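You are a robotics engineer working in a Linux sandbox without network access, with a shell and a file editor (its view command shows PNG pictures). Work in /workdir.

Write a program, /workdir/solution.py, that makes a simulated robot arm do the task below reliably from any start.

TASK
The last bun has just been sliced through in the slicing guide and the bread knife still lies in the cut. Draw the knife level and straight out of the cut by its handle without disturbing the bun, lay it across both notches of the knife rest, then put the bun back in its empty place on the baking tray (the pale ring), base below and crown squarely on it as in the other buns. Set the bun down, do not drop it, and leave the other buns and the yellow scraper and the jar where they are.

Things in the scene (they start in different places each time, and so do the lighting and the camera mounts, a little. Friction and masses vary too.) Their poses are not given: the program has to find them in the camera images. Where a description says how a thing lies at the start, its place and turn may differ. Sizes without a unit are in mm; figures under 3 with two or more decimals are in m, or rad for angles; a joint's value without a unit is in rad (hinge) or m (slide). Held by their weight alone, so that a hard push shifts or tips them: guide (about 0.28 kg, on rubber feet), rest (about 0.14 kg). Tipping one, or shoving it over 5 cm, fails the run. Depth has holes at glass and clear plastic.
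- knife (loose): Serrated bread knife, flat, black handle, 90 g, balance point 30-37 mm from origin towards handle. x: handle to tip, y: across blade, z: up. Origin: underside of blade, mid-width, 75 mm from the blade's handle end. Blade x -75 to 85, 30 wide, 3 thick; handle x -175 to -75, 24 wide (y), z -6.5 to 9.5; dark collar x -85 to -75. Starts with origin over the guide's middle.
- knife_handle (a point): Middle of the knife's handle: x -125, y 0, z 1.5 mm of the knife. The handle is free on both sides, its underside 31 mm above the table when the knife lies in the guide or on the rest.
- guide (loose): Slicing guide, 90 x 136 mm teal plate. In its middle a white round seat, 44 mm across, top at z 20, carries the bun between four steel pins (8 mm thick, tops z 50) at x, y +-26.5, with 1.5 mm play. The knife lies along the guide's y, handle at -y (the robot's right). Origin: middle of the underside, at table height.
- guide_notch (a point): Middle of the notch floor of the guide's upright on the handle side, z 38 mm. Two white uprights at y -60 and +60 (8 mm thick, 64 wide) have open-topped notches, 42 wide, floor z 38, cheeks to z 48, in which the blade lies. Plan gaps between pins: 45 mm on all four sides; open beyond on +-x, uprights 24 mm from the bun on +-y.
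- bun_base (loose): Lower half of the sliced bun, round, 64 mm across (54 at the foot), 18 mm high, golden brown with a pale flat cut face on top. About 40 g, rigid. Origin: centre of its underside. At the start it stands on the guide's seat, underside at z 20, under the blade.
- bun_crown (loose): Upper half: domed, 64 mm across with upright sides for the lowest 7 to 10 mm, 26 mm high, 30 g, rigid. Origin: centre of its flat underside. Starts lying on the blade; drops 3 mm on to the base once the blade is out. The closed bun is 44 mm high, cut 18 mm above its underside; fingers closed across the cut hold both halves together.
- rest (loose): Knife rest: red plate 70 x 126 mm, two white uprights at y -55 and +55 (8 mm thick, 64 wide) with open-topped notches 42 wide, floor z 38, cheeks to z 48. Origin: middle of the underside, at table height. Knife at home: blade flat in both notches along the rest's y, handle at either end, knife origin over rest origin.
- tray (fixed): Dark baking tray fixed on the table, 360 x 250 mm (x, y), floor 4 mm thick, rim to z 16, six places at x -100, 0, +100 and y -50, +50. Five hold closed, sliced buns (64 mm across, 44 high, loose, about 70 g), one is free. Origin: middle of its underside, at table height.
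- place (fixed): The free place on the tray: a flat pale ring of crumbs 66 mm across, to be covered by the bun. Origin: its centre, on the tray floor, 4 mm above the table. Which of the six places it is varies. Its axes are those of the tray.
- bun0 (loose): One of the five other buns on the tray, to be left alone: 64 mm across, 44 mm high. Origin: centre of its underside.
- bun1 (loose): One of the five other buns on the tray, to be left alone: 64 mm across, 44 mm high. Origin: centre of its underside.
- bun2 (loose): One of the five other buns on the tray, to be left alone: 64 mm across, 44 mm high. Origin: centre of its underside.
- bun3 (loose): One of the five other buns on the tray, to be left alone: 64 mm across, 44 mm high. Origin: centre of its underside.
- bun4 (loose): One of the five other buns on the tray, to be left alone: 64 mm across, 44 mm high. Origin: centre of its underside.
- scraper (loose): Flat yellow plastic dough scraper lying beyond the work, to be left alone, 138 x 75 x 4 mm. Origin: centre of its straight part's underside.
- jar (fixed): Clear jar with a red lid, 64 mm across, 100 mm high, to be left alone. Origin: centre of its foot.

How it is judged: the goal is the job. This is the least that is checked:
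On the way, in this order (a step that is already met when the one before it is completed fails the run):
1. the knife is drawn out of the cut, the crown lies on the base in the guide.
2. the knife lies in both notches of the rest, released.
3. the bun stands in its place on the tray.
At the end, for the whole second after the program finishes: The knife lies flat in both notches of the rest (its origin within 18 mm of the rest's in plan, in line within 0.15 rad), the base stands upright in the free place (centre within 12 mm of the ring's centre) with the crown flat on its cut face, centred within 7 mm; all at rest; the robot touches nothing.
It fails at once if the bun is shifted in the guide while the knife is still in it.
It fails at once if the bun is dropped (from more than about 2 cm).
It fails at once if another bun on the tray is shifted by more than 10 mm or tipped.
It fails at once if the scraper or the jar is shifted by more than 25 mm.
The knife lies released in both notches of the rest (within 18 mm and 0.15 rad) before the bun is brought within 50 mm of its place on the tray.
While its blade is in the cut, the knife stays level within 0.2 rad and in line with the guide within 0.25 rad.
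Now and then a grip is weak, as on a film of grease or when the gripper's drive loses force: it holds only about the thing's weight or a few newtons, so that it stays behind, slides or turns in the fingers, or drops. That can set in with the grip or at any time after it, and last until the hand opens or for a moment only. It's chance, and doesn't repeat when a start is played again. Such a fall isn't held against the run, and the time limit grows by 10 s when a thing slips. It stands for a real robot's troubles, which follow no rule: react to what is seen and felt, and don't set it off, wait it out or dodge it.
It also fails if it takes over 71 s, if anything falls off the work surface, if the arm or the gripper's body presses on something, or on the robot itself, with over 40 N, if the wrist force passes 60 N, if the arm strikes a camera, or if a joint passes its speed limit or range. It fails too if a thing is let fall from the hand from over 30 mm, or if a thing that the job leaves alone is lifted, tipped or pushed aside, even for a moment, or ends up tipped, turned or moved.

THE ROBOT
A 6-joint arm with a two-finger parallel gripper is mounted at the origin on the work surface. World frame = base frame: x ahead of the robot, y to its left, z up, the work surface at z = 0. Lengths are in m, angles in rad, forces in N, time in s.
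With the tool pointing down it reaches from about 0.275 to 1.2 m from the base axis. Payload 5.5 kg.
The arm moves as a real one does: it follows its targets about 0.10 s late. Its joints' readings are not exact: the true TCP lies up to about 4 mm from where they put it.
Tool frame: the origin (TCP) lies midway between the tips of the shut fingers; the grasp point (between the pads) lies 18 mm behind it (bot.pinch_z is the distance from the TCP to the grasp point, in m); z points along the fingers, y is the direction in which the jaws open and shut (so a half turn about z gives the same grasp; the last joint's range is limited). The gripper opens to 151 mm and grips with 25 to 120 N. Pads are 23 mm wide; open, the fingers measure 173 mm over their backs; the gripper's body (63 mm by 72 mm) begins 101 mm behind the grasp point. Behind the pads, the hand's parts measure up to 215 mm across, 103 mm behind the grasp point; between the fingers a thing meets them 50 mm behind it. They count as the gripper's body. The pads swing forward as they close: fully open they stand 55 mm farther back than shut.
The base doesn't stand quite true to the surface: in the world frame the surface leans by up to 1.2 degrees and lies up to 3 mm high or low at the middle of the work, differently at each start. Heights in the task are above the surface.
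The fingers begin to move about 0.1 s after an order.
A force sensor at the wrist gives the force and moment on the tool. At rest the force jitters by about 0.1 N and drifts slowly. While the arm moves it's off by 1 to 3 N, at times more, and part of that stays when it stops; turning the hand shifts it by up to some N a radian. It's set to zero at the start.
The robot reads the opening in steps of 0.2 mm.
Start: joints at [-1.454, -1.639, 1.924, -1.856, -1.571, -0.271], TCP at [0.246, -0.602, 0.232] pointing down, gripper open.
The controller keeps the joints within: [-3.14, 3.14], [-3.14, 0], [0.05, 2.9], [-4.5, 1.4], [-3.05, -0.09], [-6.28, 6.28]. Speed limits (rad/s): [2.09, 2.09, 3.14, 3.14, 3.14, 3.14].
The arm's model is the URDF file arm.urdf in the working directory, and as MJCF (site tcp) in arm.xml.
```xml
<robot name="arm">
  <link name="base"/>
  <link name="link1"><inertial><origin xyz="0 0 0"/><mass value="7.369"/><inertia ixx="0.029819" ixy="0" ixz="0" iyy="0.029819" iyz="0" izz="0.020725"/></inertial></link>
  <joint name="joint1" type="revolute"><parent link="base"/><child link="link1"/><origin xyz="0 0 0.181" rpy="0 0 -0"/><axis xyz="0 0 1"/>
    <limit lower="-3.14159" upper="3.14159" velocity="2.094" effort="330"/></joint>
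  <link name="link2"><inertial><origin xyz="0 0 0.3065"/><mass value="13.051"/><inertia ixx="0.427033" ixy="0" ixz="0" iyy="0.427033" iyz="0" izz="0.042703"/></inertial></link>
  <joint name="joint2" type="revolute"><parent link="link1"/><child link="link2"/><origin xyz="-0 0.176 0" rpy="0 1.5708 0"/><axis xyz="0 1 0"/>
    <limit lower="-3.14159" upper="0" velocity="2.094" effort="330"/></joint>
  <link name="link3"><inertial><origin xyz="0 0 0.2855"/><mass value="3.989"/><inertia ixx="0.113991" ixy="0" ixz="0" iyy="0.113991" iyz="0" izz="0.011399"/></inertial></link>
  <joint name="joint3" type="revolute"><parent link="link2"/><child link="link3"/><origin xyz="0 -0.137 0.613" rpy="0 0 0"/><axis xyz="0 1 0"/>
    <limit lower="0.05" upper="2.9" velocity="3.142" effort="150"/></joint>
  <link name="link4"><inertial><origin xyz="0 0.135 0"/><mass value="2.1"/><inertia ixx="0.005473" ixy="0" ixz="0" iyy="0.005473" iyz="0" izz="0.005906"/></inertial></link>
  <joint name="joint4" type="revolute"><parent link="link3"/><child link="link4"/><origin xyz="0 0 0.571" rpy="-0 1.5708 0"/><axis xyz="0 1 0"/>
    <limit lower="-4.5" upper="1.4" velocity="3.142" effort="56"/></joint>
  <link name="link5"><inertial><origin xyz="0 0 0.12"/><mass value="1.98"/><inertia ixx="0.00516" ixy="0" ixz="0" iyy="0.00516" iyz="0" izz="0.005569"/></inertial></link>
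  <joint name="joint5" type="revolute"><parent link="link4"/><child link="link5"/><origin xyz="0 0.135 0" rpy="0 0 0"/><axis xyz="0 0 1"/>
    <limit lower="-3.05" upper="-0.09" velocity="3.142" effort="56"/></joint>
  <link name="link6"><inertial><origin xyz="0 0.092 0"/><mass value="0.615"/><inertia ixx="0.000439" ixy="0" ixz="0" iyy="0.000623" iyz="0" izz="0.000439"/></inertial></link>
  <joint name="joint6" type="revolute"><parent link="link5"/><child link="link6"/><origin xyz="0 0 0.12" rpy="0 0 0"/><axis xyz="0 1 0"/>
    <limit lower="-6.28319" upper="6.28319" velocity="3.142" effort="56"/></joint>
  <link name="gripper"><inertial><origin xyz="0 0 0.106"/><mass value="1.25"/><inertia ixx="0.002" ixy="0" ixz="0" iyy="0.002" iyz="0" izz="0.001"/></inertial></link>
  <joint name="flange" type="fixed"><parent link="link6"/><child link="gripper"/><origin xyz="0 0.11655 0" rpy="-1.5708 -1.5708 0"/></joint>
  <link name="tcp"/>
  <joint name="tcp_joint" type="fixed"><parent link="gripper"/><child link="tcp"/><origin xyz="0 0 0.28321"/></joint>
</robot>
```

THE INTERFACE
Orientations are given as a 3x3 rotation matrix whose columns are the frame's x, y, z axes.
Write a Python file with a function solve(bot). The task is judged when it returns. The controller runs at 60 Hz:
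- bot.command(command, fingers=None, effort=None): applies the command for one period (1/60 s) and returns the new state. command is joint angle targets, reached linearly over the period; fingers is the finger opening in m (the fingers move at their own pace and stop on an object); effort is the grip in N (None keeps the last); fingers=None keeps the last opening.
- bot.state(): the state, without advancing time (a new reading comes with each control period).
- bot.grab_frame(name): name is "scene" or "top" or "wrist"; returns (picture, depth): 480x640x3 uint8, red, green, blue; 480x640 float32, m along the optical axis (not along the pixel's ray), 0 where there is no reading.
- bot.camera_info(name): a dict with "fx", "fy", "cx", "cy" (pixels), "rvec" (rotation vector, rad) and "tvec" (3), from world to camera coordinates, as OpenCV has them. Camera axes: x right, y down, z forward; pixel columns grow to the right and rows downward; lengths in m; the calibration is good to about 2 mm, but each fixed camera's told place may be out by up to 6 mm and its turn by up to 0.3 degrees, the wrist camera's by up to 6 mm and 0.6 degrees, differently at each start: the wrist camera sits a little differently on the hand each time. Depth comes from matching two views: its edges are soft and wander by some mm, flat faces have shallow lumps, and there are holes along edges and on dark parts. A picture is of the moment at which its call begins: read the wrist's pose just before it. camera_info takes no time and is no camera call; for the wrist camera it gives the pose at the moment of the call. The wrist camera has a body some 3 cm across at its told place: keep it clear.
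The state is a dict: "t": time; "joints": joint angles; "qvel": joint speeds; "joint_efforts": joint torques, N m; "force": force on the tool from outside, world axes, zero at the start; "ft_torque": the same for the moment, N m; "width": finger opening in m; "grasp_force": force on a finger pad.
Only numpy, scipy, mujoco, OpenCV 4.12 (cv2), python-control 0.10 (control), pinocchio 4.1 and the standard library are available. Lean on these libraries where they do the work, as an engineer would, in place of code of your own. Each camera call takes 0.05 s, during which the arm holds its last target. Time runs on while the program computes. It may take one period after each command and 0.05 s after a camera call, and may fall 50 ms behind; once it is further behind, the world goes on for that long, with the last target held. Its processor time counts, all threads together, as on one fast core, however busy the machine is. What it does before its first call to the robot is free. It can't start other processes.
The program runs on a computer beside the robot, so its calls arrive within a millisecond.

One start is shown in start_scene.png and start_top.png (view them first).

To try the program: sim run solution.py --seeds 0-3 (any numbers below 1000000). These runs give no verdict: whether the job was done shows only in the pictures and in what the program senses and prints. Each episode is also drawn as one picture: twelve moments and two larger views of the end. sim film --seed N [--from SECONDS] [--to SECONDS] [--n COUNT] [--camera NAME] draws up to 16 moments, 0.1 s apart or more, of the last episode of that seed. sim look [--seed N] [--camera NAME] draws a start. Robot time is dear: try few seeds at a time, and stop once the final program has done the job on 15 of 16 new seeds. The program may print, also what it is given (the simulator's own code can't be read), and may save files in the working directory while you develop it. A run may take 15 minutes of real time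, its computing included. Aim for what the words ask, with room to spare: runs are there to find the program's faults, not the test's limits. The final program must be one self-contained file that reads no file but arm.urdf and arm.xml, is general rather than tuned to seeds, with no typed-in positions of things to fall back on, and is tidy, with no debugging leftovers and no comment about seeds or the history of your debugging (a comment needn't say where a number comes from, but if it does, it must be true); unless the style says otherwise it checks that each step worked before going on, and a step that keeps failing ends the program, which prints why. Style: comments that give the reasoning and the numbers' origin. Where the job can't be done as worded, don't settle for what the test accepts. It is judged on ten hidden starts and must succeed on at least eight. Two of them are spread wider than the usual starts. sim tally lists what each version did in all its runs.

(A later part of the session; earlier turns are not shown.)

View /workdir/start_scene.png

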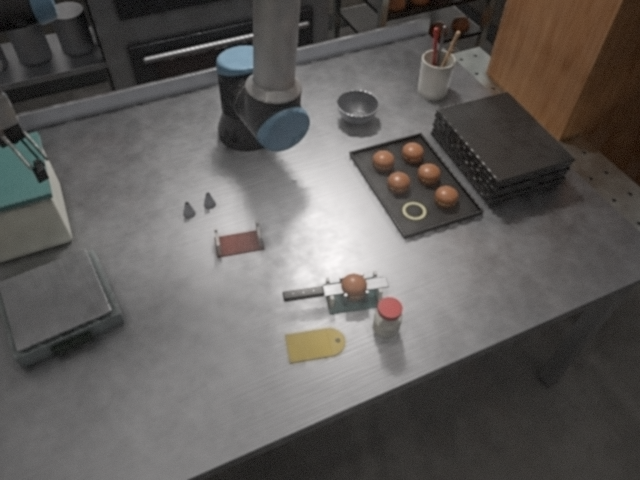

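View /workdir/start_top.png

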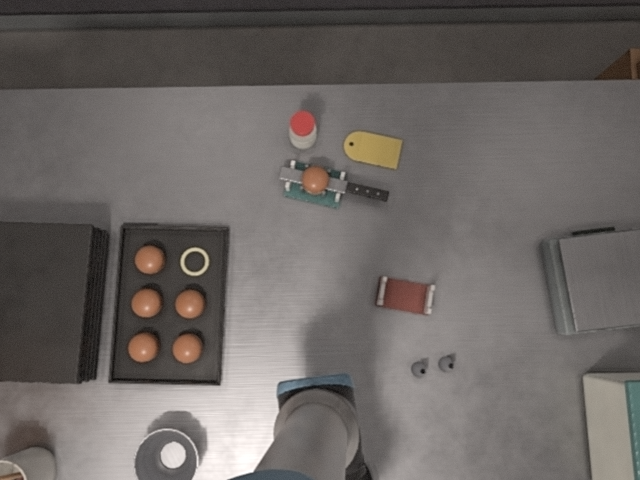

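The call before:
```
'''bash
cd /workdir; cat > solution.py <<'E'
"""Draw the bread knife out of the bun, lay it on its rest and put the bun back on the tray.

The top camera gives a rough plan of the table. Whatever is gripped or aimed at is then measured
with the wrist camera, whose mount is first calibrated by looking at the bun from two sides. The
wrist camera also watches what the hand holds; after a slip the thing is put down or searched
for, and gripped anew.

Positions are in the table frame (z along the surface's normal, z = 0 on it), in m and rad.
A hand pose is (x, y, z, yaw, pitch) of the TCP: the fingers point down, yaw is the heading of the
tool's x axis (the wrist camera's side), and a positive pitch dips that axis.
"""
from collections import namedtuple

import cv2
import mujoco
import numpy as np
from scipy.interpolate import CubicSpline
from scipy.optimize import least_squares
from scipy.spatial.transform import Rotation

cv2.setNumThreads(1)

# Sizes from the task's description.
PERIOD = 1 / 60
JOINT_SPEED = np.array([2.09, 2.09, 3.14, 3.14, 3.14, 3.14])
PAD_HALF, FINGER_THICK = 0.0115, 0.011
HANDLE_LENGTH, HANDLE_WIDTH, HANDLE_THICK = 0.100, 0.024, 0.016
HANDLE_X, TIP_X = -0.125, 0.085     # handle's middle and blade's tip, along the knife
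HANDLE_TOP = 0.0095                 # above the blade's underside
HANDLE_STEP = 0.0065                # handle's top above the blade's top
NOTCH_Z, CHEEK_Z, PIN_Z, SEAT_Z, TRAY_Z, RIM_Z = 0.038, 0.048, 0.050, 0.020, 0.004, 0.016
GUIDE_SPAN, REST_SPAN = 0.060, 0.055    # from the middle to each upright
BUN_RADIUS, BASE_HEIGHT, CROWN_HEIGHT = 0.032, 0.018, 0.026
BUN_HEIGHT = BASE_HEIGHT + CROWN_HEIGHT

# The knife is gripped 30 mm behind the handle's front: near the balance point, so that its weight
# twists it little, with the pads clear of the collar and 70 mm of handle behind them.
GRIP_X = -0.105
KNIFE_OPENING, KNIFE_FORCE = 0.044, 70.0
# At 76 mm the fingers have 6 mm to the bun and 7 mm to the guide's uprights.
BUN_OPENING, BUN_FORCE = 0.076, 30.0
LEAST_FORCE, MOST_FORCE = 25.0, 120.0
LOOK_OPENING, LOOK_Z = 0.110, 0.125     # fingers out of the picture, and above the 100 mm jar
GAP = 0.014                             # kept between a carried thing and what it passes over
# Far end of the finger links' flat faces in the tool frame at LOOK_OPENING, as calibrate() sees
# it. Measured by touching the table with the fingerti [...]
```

```text
seed 1: stopped at 33.57 s: the program stopped with an error, or used up its computing time (33.57 s, 0.1 s of it while the program computed)
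  peaks (forces smoothed over 0.04 s; joint_speed as a share of its limit): {'wrist_N': 6.44, 'joint_speed': 0.69}
  printed:
    Traceback (most recent call last):
      File "/workdir/dev.py", line 40, in solve
        pickle.dump(dict(frames=P.frames,log=np.array(P.log),ev=P.ev,mount=j and tuple(j.robot.mount),table=j and tuple(j.robot.table),things=j and j.things),open(f'/workdir/d/r_{k}.pkl','wb'))
        ~~~~~~~~~~~^^^^^^^^^^^^^^^^^^^^^^^^^^^^^^^^^^^^^^^^^^^^^^^^^^^^^^^^^^^^^^^^^^^^^^^^^^^^^^^^^^^^^^^^^^^^^^^^^^^^^^^^^^^^^^^^^^^^^^^^^^^^^^^^^^^^^^^^^^^^^^^^^^^^^^^^^^^^^^^^^^^^^^^^^^^^^^
    OSError: [Errno 27] File too large
    0.05-0.05 f0 find_ring [0.4247 0.2508]
    5.27-5.37 f2 calibrate (array([0.4387, 0.0039]), array([ 0.0898, -0.0088, -0.2225]))
    5.37-5.37 f2 find_stand [0.4386 0.0031 1.573  0.0376]
    0.00-5.37 f2 survey 
    6.58-6.58 f3 find_stand [ 0.7025 -0.0234  1.5821  0.0361]
    5.37-6.58 f3 plan_knife_home [0. 0. 0.]
    7.78-7.78 f4 refine_knife [ 0.4399 -0.1267  1.5793 -0.0004  0.0474]
    7.78-7.78 f4 find_knife [ 0.4399 -0.1267  1.5793 -0.0004  0.0474]
    8.53-8.53 f5 refine_knife [ 0.4393 -0.1267  1.5753 -0.0004  0.0474]
    9.27-9.62 f5 fingers (0.0204, 71.3)
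    9.67-9.67 f6 knife_in_hand [ 0.0351  0.0229 -0.0062]
    10.13-10.13 f7 knife_in_hand [0.035  0.0229 0.0028]
    10.43-10.43 f8 knife_in_hand [0.0351 0.0229 0.0038]
    10.73-10.73 f9 knife_in_hand [0.035  0.0229 0.0031]
    11.03-11.03 f10 knife_in_hand [0.0351 0.0228 0.003 ]
    11.33-11.33 f11 knife_in_hand [0.0353 0.0228 0.0035]
    11.63-11.63 f12 knife_in_hand [0.0355 0.0229 0.0055]
    11.93-11.93 f13 knife_in_hand [0.0352 0.0229 0.0037]
    12.23-12.23 f14 knife_in_hand [0.0354 0.0228 0.0029]
    12.53-12.53 f15 knife_in_hand [0.035  0.0229 0.0046]
    12.83-12.83 f16 knife_in_hand [0.0356 0.0229 0.0047]
    13.13-13.13 f17 knife_in_hand [0.0352 0.0229 0.0059]
    13.43-13.43 f18 knife_in_hand [0.0353 0.0229 0.0042]
    13.73-13.73 f19 knife_in_hand [0.0353 0.0229 0.0039]
    14.10-14.10 f20 knife_in_hand [0.0352 0.0229 0.0054]
    9.67-14.10 f20 draw_knife 
     14.1 s  the knife is out of the cut
    14.15-14.15 f21 knife_in_hand [0.0355 0.0229 0.0056]
    14.45-14.45 f22 knife_in_hand [0.0354 0.0229 0.005 ]
    14.97-14.97 f23 knife_in_hand [0.0352 0.0229 0.0051]
    15.27-15.27 f24 knife_in_hand [0.0356 0.0229 0.0044]
    15.57-15.57 f25 knife_in_hand [0.0354 0.0229 0.0032]
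    15.87-15.87 f26 knife_in_hand [0.0354 0.0228 0.004 ]
    16.17-16.17 f27 knife_in_hand [0.0354 0.0228 0.004 ]
    16.47-16.47 f28 knife_in_hand [0.0353 0.0228 0.004 ]
    16.77-16.77 f29 knife_in_hand [0.0349 0.0228 0.0028]
    17.12-17.12 f30 knife_in_hand [0.0355 0.0228 0.0036]
    17.87-18.58 f30 touch_down (True, np.float64(0.0223), array([ 0.7036, -0.1339,  0.0226,  1.5822, -0.0036]))
    18.58-18.83 f30 fingers (0.0226, 29.5)
    18.83-19.13 f30 fingers (0.034, 0.0)
    14.10-19.57 f30 lay_knife 
    20.28-20.28 f31 refine_knife [ 0.7047 -0.1532  1.5789  0.0015  0.0461]
    20.28-20.28 f31 find_knife [ 0.7047 -0.1532  1.5789  0.0015  0.0461]
     20.2 s  the knife lies on the rest
    22.85-22.85 f32 find_ring [0.43   0.2471]
    23.98-23.98 f33 pieces_in {'bun': array([0.4382, 0.0015, 0.0641, 0.044 ])}
    23.98-23.98 f33 find_stand [0.4382 0.0037 1.5727 0.038 ]
    25.52-25.80 f33 fingers (0.0627, 31.1)
    25.85-25.85 f34 piece_in_hand 0.043529558926820755
    26.15-26.15 f35 piece_in_hand 0.043531667441129684
    26.45-26.45 f36 piece_in_hand 0.04353390634059906
    26.75-26.75 f37 piece_in_hand 0.0435517281293869
    27.05-27.05 f38 piece_in_hand 0.04351840913295746
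    27.33-27.33 f39 piece_in_hand 0.04346219822764397
    27.63-27.63 f40 piece_in_hand 0.04357995092868805
    27.93-27.93 f41 piece_in_hand 0.04344663769006729
    28.23-28.23 f42 piece_in_hand 0.043508127331733704
    28.53-28.53 f43 piece_in_hand 0.043548524379730225
    28.83-28.83 f44 piece_in_hand 0.04349280148744583
    29.13-29.13 f45 piece_in_hand 0.043500494211912155
    29.47-29.47 f46 piece_in_hand 0.04351499304175377
    29.77-29.77 f47 piece_in_hand 0.0434432215988636
    30.05-30.05 f48 piece_in_hand 0.04348834976553917
    30.73-31.72 f48 touch_down (True, np.float64(-0.0), array([0.4299, 0.2471, 0.004 , 0.7   , 0.0001]))
    31.72-31.97 f48 fingers (0.0646, 0.0)
    31.97-32.27 f48 fingers (0.076, 0.0)
    23.98-32.70 f48 move_piece 
    33.57-33.57 f49 pieces_in {'bun': array([0.4301, 0.2475, 0.0487, 0.044 ])}
     33.5 s  the bun stands in its place
    saved 111408
seed 1 drawn, picture: /workdir/pics/film_7_1.png
1 run

real	0m40.402s
user	0m0.020s
sys	0m0.013s
```

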